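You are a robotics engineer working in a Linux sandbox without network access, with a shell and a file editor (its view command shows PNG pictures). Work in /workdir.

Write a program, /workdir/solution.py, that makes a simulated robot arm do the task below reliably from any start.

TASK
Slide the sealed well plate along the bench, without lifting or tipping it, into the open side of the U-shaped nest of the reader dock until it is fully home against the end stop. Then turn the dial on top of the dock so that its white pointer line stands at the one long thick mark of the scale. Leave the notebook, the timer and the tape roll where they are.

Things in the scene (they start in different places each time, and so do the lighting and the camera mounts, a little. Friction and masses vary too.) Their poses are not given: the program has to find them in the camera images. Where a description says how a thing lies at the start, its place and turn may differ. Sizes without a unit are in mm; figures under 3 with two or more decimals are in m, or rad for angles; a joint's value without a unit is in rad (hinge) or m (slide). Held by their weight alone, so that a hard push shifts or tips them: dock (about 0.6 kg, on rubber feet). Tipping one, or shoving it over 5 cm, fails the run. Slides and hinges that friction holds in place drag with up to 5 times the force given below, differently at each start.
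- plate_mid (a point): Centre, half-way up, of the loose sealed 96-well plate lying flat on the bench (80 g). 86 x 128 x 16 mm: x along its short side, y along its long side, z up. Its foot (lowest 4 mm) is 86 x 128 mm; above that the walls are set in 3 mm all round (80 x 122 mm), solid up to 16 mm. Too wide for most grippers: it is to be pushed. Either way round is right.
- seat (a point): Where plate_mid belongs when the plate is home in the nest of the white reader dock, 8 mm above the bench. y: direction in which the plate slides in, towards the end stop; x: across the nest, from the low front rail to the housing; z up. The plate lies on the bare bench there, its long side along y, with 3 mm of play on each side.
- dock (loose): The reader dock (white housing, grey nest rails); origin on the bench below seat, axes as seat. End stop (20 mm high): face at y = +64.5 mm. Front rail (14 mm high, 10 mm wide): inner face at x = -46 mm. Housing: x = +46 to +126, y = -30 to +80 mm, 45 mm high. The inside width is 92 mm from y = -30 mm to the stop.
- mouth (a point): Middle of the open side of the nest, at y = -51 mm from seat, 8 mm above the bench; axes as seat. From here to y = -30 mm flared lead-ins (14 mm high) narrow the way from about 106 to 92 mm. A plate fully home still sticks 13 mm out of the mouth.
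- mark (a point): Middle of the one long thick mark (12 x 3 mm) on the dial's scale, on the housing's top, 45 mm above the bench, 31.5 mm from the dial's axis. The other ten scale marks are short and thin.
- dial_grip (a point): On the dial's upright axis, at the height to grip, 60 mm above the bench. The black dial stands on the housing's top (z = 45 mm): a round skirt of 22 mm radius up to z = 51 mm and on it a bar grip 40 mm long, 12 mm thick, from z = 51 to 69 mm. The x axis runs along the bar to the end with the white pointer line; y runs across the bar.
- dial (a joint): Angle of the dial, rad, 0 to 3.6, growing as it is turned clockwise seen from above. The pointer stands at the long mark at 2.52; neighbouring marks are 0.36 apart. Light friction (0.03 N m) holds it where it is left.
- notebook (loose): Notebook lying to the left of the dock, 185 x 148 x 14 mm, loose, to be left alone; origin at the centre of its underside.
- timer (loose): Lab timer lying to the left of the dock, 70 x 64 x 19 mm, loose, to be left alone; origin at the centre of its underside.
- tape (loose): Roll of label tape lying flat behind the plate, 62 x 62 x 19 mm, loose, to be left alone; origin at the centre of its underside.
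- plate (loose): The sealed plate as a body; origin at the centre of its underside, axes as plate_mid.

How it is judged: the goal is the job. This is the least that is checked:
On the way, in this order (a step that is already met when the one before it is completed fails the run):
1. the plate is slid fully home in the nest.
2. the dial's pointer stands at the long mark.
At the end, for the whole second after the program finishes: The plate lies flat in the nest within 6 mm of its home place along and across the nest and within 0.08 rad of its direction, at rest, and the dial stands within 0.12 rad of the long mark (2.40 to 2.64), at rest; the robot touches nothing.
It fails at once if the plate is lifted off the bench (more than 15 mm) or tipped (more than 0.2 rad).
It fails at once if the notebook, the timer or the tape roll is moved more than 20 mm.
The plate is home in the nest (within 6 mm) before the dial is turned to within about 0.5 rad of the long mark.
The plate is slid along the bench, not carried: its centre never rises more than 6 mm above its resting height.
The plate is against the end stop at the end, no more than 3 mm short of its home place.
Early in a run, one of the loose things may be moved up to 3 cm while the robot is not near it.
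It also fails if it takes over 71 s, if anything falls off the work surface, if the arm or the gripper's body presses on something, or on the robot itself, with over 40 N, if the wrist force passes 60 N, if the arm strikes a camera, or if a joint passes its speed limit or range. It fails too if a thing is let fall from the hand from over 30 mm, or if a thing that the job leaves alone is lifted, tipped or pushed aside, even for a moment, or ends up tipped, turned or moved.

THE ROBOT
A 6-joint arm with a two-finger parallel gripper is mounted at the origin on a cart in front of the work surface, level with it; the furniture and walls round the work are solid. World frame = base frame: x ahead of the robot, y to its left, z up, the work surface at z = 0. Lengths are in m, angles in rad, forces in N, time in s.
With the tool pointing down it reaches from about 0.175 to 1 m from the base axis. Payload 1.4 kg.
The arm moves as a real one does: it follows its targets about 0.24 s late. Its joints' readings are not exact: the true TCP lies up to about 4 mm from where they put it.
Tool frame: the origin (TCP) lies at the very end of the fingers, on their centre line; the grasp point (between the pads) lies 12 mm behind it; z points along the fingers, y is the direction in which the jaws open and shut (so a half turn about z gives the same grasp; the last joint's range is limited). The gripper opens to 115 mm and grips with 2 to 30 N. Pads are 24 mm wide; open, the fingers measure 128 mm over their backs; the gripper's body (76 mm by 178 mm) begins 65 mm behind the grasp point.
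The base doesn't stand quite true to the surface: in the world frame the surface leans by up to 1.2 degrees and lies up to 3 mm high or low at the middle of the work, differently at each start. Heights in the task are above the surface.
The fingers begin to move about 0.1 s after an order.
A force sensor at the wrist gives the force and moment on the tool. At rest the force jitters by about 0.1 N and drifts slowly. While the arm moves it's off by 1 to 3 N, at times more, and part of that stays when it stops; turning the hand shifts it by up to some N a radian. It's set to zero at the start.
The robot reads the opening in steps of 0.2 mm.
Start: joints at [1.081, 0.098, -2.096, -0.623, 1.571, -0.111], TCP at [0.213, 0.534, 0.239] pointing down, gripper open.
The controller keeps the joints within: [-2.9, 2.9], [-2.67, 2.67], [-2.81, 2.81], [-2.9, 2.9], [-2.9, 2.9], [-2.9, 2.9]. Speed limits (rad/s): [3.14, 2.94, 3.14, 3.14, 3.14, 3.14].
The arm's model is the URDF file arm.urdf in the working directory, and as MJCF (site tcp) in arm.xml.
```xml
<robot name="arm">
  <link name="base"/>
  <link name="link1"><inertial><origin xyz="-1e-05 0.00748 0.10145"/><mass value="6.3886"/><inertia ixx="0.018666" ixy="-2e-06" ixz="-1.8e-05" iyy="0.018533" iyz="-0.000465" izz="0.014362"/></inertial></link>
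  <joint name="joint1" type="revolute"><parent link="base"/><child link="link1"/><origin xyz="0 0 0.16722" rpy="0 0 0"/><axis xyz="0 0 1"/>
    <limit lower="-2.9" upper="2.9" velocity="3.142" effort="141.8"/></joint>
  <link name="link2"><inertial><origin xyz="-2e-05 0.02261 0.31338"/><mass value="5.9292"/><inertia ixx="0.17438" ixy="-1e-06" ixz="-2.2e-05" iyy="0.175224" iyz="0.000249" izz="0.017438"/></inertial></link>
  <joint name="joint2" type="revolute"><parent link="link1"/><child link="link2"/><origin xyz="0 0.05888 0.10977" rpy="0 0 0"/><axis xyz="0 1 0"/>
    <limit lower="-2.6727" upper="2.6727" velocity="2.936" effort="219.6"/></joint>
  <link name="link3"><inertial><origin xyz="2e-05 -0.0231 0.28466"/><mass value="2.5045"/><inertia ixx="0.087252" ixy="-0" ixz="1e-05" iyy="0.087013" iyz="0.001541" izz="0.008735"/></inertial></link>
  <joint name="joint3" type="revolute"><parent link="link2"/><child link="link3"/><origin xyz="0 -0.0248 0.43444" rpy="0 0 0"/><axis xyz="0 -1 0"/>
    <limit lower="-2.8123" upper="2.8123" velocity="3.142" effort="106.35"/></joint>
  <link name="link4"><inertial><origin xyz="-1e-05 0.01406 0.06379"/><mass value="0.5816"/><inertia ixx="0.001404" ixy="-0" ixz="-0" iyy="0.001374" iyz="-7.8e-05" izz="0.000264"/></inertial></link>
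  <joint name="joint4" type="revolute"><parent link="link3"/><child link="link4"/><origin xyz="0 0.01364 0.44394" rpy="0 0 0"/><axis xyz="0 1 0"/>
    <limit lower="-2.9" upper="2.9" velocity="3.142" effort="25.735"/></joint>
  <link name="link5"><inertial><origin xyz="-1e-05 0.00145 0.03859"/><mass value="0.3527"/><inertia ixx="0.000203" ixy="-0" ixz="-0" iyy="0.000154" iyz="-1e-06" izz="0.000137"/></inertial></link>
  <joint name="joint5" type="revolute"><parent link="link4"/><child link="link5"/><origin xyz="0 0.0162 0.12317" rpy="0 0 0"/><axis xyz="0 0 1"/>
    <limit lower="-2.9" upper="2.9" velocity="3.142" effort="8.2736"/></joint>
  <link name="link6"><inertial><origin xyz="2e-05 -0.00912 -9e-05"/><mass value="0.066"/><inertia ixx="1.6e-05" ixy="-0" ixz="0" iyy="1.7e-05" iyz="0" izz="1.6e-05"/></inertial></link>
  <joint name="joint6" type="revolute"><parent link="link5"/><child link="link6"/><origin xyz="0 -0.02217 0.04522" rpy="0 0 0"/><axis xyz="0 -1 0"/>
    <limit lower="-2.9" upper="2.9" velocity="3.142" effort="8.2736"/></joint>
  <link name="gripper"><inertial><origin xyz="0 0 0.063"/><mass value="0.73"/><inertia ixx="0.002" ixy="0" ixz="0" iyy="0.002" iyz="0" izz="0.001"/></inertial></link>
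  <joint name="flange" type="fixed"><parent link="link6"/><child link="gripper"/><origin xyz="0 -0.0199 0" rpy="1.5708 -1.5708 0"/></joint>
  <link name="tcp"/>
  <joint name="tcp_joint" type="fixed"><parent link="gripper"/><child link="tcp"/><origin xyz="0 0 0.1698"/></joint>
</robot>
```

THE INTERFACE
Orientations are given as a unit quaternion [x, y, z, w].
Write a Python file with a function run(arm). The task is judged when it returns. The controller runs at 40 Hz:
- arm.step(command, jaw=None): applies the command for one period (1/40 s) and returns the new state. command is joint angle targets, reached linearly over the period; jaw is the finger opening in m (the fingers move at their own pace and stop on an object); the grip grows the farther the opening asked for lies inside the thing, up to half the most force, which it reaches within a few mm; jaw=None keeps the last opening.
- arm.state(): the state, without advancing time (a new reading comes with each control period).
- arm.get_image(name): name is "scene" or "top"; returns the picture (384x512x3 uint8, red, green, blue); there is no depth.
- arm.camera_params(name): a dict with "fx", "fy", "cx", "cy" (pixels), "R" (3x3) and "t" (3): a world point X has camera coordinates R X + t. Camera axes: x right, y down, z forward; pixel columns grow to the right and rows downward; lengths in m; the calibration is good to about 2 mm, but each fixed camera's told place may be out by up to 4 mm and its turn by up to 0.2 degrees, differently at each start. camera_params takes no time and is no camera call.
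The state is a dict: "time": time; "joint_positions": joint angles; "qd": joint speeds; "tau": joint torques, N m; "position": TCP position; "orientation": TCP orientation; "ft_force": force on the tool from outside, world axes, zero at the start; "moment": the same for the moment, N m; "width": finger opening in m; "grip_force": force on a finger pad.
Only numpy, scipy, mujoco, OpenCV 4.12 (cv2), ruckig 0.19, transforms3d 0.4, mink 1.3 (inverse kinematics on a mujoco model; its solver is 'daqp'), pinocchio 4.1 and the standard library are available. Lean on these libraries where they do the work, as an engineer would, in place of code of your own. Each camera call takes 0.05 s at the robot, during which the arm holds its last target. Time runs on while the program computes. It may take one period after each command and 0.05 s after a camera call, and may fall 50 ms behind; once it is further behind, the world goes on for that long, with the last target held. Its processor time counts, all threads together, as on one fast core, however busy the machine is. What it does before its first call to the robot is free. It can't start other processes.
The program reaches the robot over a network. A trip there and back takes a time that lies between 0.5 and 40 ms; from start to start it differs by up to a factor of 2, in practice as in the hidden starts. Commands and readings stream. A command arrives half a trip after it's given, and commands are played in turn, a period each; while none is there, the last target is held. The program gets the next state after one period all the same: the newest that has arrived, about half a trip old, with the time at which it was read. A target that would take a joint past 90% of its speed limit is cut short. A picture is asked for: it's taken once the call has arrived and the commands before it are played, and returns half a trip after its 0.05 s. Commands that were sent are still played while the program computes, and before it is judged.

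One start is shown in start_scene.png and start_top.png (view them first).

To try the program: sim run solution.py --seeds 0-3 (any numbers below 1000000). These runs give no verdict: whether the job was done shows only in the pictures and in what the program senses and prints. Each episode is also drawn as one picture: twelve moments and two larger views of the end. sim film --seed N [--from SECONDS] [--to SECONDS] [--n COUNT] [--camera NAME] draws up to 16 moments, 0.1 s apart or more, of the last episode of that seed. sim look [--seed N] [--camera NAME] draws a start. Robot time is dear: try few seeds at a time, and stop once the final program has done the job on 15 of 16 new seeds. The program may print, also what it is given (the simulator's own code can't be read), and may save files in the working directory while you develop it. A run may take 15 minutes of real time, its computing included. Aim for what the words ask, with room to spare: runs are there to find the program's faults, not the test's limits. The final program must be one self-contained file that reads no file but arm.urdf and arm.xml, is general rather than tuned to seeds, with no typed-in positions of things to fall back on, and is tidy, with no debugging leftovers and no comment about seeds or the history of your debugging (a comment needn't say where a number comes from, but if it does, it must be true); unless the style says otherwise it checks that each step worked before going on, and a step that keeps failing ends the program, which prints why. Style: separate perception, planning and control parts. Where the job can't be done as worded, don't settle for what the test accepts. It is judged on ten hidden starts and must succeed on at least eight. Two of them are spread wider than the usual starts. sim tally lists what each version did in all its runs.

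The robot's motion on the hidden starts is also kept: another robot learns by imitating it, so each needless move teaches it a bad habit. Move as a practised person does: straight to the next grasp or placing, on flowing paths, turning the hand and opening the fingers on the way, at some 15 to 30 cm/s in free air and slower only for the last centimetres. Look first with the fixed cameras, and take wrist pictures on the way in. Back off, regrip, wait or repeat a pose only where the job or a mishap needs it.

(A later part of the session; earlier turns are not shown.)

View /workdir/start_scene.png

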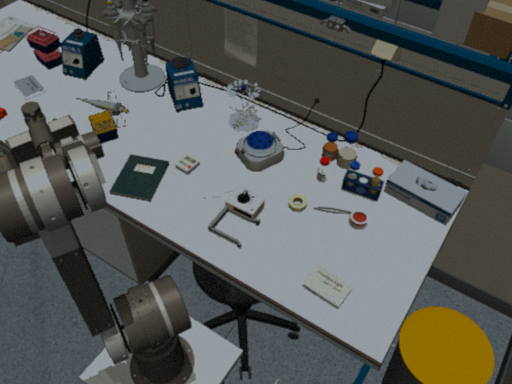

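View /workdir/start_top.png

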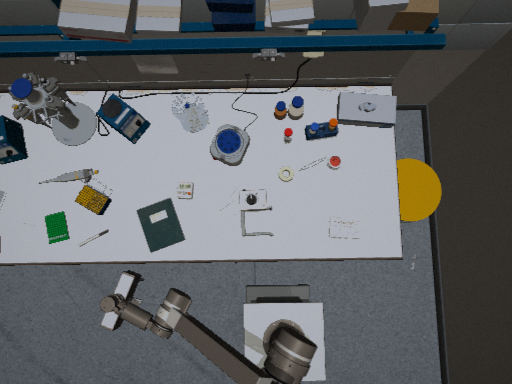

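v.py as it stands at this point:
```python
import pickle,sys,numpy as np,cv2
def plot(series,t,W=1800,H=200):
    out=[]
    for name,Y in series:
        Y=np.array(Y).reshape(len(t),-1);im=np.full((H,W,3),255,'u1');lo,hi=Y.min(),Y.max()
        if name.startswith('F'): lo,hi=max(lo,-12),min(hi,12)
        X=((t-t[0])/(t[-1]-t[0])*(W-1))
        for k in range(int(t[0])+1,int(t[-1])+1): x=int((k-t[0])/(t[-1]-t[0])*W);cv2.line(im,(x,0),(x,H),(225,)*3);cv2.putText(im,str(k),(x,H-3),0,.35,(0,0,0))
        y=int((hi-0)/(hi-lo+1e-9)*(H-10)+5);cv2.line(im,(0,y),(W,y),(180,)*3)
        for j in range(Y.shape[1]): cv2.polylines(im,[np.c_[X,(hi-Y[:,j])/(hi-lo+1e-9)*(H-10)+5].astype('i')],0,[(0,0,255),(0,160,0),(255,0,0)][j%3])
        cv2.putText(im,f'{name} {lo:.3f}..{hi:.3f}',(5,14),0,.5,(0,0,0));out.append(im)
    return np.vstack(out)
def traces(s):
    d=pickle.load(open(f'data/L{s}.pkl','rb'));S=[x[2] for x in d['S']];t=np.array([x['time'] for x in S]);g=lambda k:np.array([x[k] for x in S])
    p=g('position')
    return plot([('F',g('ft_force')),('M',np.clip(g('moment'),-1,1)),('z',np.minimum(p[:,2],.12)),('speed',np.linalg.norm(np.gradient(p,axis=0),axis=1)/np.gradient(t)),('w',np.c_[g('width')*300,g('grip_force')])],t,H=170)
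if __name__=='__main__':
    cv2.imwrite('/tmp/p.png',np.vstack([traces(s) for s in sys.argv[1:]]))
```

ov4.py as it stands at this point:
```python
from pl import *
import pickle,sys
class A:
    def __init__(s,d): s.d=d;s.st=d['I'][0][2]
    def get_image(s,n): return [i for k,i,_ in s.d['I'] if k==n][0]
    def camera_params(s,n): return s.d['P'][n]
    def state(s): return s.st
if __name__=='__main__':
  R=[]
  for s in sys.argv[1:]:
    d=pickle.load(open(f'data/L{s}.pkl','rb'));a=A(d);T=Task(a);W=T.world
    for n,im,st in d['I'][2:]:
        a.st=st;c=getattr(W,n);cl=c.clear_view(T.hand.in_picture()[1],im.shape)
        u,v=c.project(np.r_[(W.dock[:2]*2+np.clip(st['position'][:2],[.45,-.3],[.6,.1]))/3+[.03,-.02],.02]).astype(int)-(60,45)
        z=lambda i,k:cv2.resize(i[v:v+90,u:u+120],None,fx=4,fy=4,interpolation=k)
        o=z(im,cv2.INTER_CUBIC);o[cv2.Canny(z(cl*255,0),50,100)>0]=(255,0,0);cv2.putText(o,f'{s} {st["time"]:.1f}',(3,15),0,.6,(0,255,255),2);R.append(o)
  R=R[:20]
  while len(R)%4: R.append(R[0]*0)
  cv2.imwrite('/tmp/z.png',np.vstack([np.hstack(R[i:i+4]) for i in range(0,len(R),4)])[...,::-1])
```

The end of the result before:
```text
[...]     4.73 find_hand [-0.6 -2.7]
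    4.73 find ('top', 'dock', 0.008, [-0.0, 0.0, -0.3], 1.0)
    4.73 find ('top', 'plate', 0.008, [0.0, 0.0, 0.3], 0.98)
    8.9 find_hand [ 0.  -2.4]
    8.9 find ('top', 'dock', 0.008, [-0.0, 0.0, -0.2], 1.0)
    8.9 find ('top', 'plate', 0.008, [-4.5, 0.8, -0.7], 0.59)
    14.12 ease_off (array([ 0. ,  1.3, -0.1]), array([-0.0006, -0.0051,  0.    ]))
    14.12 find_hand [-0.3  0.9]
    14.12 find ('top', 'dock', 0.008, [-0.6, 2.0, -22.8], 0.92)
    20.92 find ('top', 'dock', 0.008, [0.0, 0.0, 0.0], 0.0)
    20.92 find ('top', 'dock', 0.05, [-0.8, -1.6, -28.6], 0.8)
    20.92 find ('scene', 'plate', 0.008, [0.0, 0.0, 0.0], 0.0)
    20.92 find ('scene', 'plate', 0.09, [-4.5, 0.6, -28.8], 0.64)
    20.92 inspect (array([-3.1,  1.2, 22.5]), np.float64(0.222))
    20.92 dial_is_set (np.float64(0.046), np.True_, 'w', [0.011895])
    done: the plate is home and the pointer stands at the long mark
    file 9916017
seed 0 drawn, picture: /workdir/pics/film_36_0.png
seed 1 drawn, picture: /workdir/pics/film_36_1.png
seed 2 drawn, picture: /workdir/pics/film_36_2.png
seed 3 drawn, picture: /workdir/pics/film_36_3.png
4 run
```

```bash
cd /workdir; python v.py 2 0; python ov4.py 2 3; python - <<'E'
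import pickle,numpy as np
np.set_printoptions(linewidth=200,suppress=True)
d=pickle.load(open('data/L2.pkl','rb'))
for x in d['S']:
    s=x[2]
    if 8.2<s['time']<8.7 or 21.7<s['time']<22.6 or 24.1<s['time']<24.7: print(round(s['time'],2),(s['position']*1e3).round(1),np.round([-s['moment'][1]/.165,s['moment'][0]/.165,s['moment'][2]*100],2),round(s['grip_force'],2))
E
```

View /tmp/p.png

View /tmp/z.png

```text
8.22 [531.2  32.3   8.9] [-0.11 -0.38 -0.69] 0.15
8.24 [531.1  33.9   8.9] [-0.06 -0.31  0.03] 0.13
8.27 [531.   35.4   8.9] [ 0.04 -0.25 -0.39] 0.1
8.29 [530.9  36.8   8.9] [-0.07 -0.31  0.15] 0.14
8.32 [530.8  38.2   8.9] [-0.09 -0.51 -1.45] 0.19
8.34 [530.8  39.5   9. ] [-0.09 -0.44 -0.67] 0.18
8.37 [530.8  40.8   9. ] [-0.11 -0.22 -1.27] 0.1
8.39 [530.9  42.1   9.1] [-0.13 -0.25  0.04] 0.1
8.42 [531.1  43.4   9.2] [-0.15 -0.25 -0.62] 0.1
8.44 [531.4  44.7   9.4] [-0.38 -0.57 -0.16] 0.31
8.47 [531.6  45.5   9.5] [-1.85 -4.05 -1.32] 1.82
8.49 [531.8  46.6   9.6] [-1.59 -3.64 -4.49] 1.65
8.52 [532.   47.8   9.7] [-1.35 -3.07 -4.47] 1.42
8.54 [532.2  49.    9.8] [-1.48 -3.11 -4.82] 1.44
8.57 [532.5  50.3  10. ] [-1.36 -3.02 -4.7 ] 1.4
8.59 [532.8  51.4  10.1] [-1.13 -1.88 -1.98] 1.03
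8.62 [533.1  52.   10.2] [-1.38 -1.86  1.01] 1.01
8.64 [533.1  52.   10.2] [-1.18 -1.61  3.68] 0.76
8.67 [533.1  51.9  10.2] [-0.92 -0.93  3.36] 0.5
8.69 [533.2  51.6  10.2] [-0.23 -0.34  0.68] 0.18
21.73 [534.1  52.5  10.7] [-0.06 -0.05 -0.48] 0.0
21.75 [534.3  53.6  10.5] [-0.04 -0.1  -0.21] 0.0
21.77 [534.5  54.7  10.4] [-0.09 -0.17 -0.39] 0.0
21.8 [534.8  55.9  10.3] [-0.09 -0.04 -0.01] 0.0
21.82 [535.1  57.1  10.3] [-0.06 -0.04  0.29] 0.0
21.85 [535.3  58.2  10.3] [-0.77 -1.1   4.19] 0.66
21.88 [535.6  59.4  10.4] [-0.19 -0.33  0.04] 0.14
21.9 [535.9  60.6  10.4] [-0.15 -0.36  0.86] 0.12
21.93 [536.1  61.9  10.5] [-0.13 -0.3   1.42] 0.12
21.95 [536.4  63.1  10.5] [-0.11 -0.31  0.32] 0.11
21.98 [536.7  64.3  10.6] [-0.09 -0.25  0.59] 0.12
22.0 [536.9  65.6  10.6] [-0.18 -0.43  0.58] 0.18
22.02 [537.1  66.8  10.5] [-0.34 -0.57  0.31] 0.26
22.05 [537.2  68.   10.5] [-0.41 -0.57  2.28] 0.27
22.07 [537.4  69.2  10.5] [-0.43 -0.6   1.26] 0.27
22.1 [537.6  70.4  10.4] [-0.39 -0.58  1.98] 0.27
22.12 [537.8  71.6  10.4] [-0.41 -0.63  1.52] 0.27
22.15 [537.9  72.8  10.4] [-0.37 -0.59  1.35] 0.27
22.18 [538.1  74.1  10.3] [-0.45 -0.66  1.99] 0.27
22.2 [538.2  75.3  10.3] [-0.45 -0.57  2.26] 0.28
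22.23 [538.4  76.5  10.3] [-0.41 -0.55  2.43] 0.28
22.25 [538.6  77.8  10.2] [-0.48 -0.62  2.2 ] 0.28
22.27 [538.7  79.1  10.2] [-0.45 -0.64  2.74] 0.29
22.3 [538.9  80.4  10.2] [-0.49 -0.64  1.26] 0.29
22.32 [539.1  81.8  10.2] [-0.52 -0.69  1.18] 0.3
22.35 [539.3  83.4  10.1] [-0.54 -0.66  1.77] 0.3
22.38 [539.6  85.   10.1] [-0.54 -0.72  1.5 ] 0.31
22.4 [539.8  86.8  10.1] [-0.59 -0.68  1.67] 0.32
22.43 [540.1  88.7  10.2] [-0.7  -0.7   2.14] 0.33
22.45 [540.5  90.8  10.2] [-0.61 -0.66  1.17] 0.33
22.48 [540.8  92.9  10.2] [-0.64 -0.74  2.76] 0.34
22.5 [541.2  95.2  10.2] [-0.63 -0.71  1.77] 0.34
22.52 [541.6  97.5  10.3] [-0.72 -0.75  1.84] 0.36
22.55 [542.   99.9  10.3] [-0.77 -0.72  2.2 ] 0.36
22.57 [542.4 102.4  10.3] [-0.74 -0.77  2.73] 0.36
24.12 [552.2 164.2  11.2] [-0.14 -0.4   0.17] 0.16
24.15 [552.2 164.5  11.3] [-0.23 -0.4  -0.5 ] 0.16
24.18 [552.3 164.8  11.3] [-0.15 -0.44  0.28] 0.16
24.2 [552.3 165.1  11.3] [-0.21 -0.39  0.23] 0.16
24.23 [552.4 165.4  11.3] [-0.15 -0.4  -0.58] 0.16
24.25 [552.4 165.7  11.3] [-0.26 -0.45 -0.17] 0.16
24.27 [552.5 166.   11.3] [-0.18 -0.32 -0.65] 0.17
24.3 [552.5 166.3  11.3] [-0.18 -0.39 -0.17] 0.17
24.32 [552.6 166.6  11.3] [-0.23 -0.44  0.46] 0.17
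24.35 [552.6 166.9  11.3] [-0.21 -0.44 -0.08] 0.17
24.38 [552.7 167.2  11.3] [-0.18 -0.39 -0.43] 0.17
24.4 [552.7 167.4  11.3] [-0.83 -1.54 -1.05] 0.77
24.43 [552.7 167.5  11.3] [-1.94 -3.18  0.22] 1.57
24.45 [552.8 167.6  11.3] [-1.97 -3.63 -0.37] 1.77
24.48 [552.8 167.8  11.3] [-1.6  -3.39 -4.17] 1.65
24.5 [552.9 168.   11.3] [-1.42 -3.42 -6.16] 1.64
24.52 [552.9 168.2  11.3] [-1.17 -3.26 -9.18] 1.53
24.55 [552.9 168.3  11.3] [-1.23 -3.26 -8.5 ] 1.55
24.57 [552.9 168.3  11.3] [-1.17 -3.33 -7.19] 1.56
24.6 [552.9 168.4  11.3] [ -1.13  -3.47 -10.89] 1.63
24.62 [552.9 168.4  11.3] [ -1.15  -3.46 -10.01] 1.65
24.65 [553.  168.3  11.3] [ -1.31  -3.06 -10.6 ] 1.49
```

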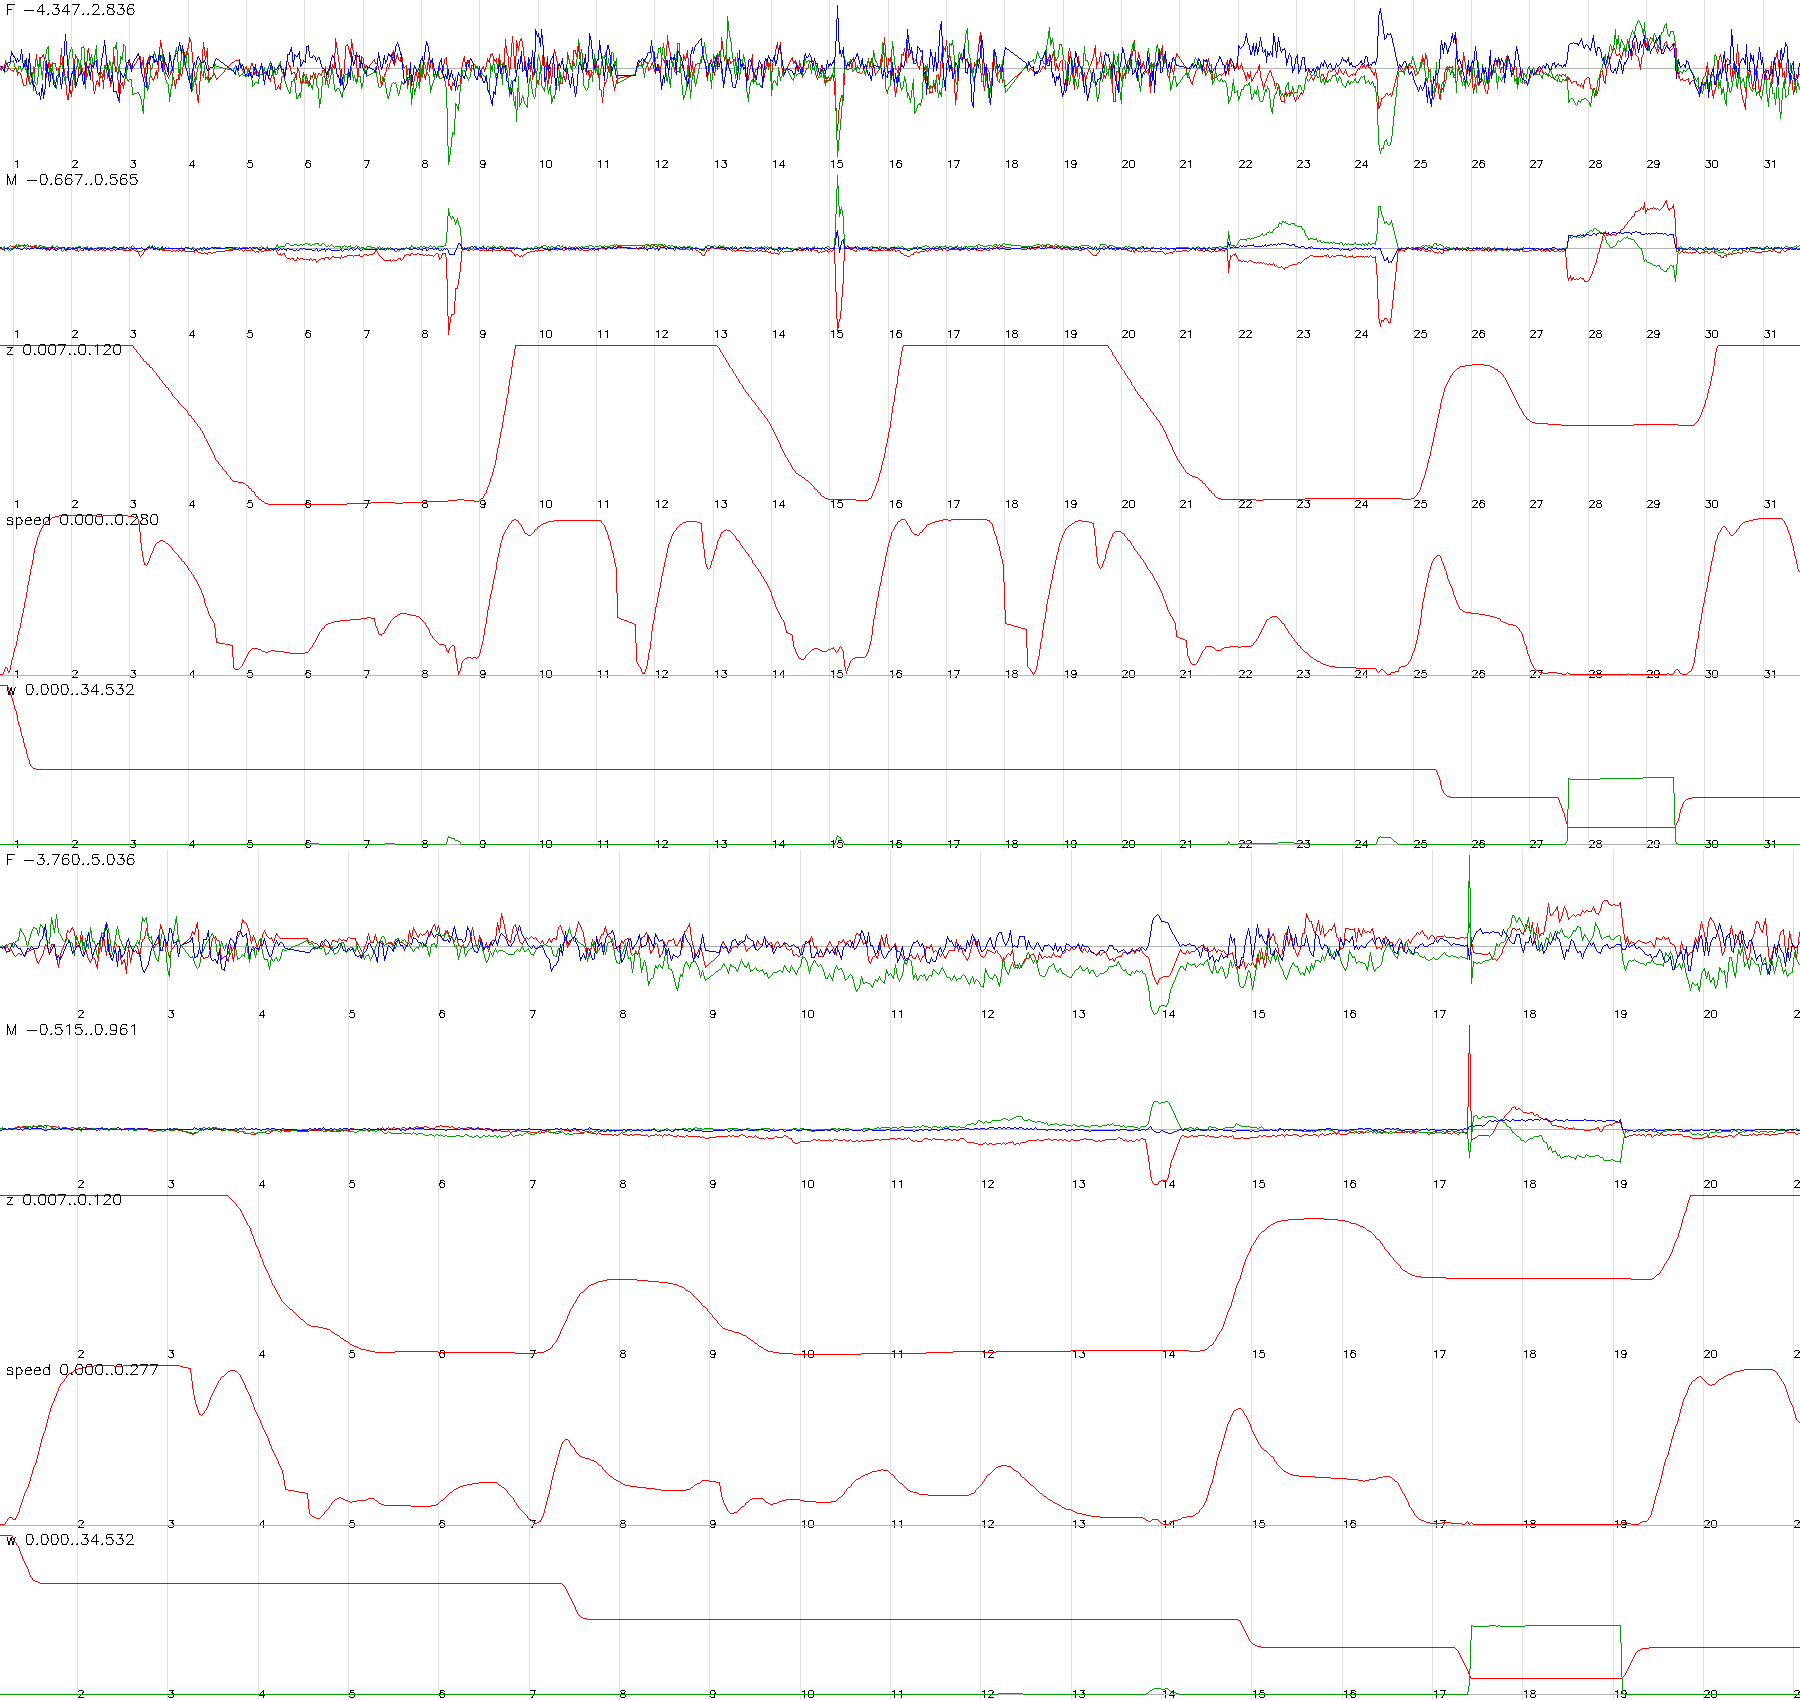

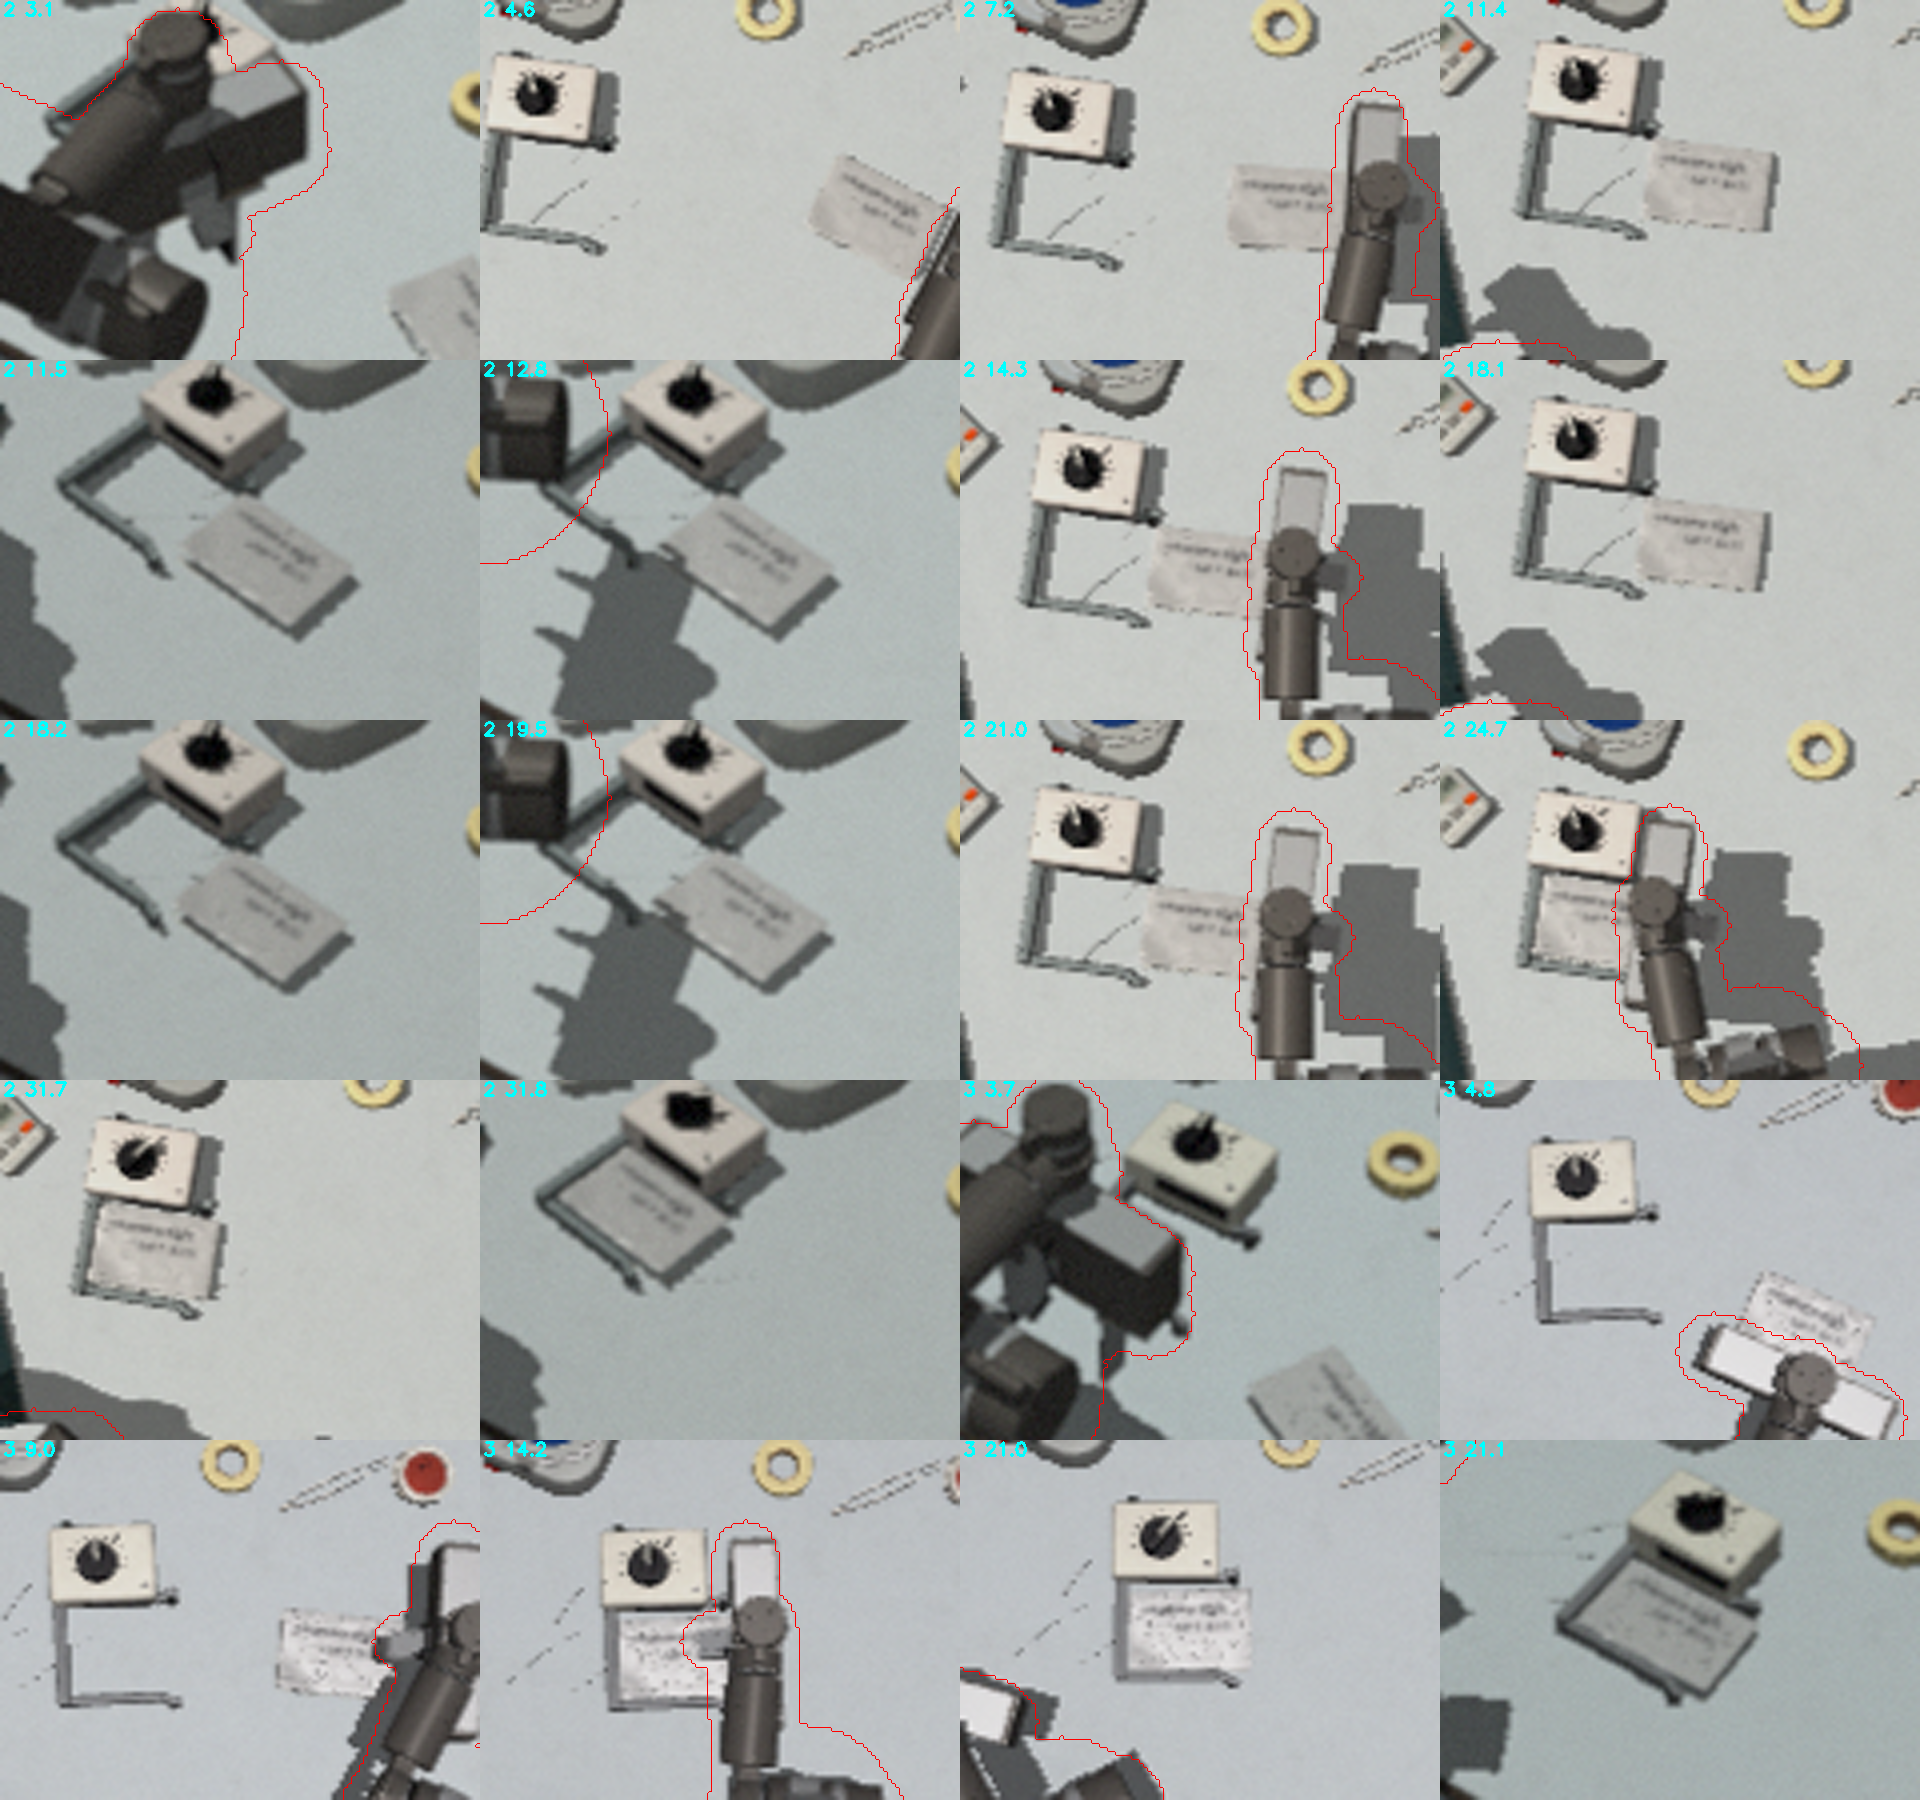

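```bash
cd /workdir; cat > t10.py <<'E'
from pl import *
import pickle
class A:
    def __init__(s,d): s.d=d
    def get_image(s,n): return s.d[n][0]
    def camera_params(s,n): return s.d[n+'_p']
E=[];L=[]
for s in range(20):
    d=pickle.load(open(f'data/s{s}.pkl','rb'));W=Perception(A(d));im=W.top.take();L.append((W,d))
    m=lambda p:plate_model(W.top,p,W.sun);f=ModelFit(W.top,im,m,m(W.plate),noise=6,pad=2)
    x=f.refine(f.best([W.plate+[a,b,0] for a in(-.003,0,.003) for b in(-.003,0,.003)]),POSE_STEPS,10)
    r=[plate_in_dock(x,W.plate)*1e3]
    for c,i in((W.top,im),(W.scene,W.scene.take())):
        xs=np.arange(-8,34,.25);P=Grid(.00025,(-.008,-.035),(.034,.045)).xy;v=c.sample(i,place(W.plate,P),.016).mean((1,2))[:len(xs)]
        k=(xs>14)&(xs<31);w=np.maximum(np.percentile(v[k],60)-v[k],0);r.append([w@xs[k]/w.sum()])
    E.append(np.concatenate(r));print(s,E[-1].round(1),W.plate.round(2))
E=np.array(E);print(E.mean(0),E.std(0));print(np.corrcoef(E.T).round(2))
E
python t10.py
```

```text
0 [-1.6 -0.5 -0.9 20.4 21.2] [ 0.52 -0.01  0.68]
1 [ 1.  -2.1  1.6 20.7 21.7] [ 0.51 -0.23 -0.35]
2 [ 0.3 -0.7 14.6 22.  21.5] [ 0.52 -0.1  -0.52]
3 [-1.4 -2.9 -4.7 20.8 20.5] [ 0.48 -0.12 -0.43]
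4 [-2.3 -0.8  2.  19.5 20.3] [ 0.52 -0.08 -0.16]
5 [-2.3 -1.4 -5.6 19.9 20. ] [ 0.41 -0.09  0.01]
6 [ 1.4 -0.3  3.6 20.8 21.3] [ 0.57 -0.26 -0.06]
7 [-1.7 -2.4  5.2 20.2 20.6] [ 0.49 -0.03  0.52]
8 [-2.4  0.2  3.9 19.5 20.3] [ 0.53 -0.21 -0.09]
9 [ 2.2 -0.7  7.  22.5 21.7] [ 0.59 -0.12  0.63]
10 [-1.2  0.2  9.8 20.3 20.5] [ 0.48 -0.26  0.2 ]
11 [-0.5 -3.1 -5.5 20.9 21.8] [ 0.42 -0.05  0.06]
12 [-1.   2.7  0.9 20.4 20.8] [ 0.54 -0.12 -0.19]
13 [-1.7 -1.3  6.6 20.3 20.9] [ 0.54 -0.11 -0.32]
14 [-0.8 -2.1  7.2 20.7 21.4] [ 0.42 -0.25  0.16]
15 [-0.6  0.8 24.9 20.7 20.9] [ 0.59 -0.25 -0.09]
16 [-0.9 -2.1  6.1 20.  21.3] [ 0.5  -0.16  0.32]
17 [ 0.  -3.5  3.1 19.5 21.2] [ 0.47 -0.26 -0.14]
18 [-1.   0.1 -3.  20.7 20.6] [ 0.47 -0.19 -0.02]
19 [-2.4 -2.1  4.6 19.6 20.2] [ 0.49 -0.04  0.16]
[-0.83831495 -1.09237559  4.06477113 20.46244029 20.92918086] [1.26040103 1.47402291 6.94976978 0.75091059 0.5298709 ]
[[ 1.   -0.01  0.22  0.73  0.8 ]
 [-0.01  1.    0.3   0.12 -0.22]
 [ 0.22  0.3   1.    0.24  0.15]
 [ 0.73  0.12  0.24  1.    0.64]
 [ 0.8  -0.22  0.15  0.64  1.  ]]
```

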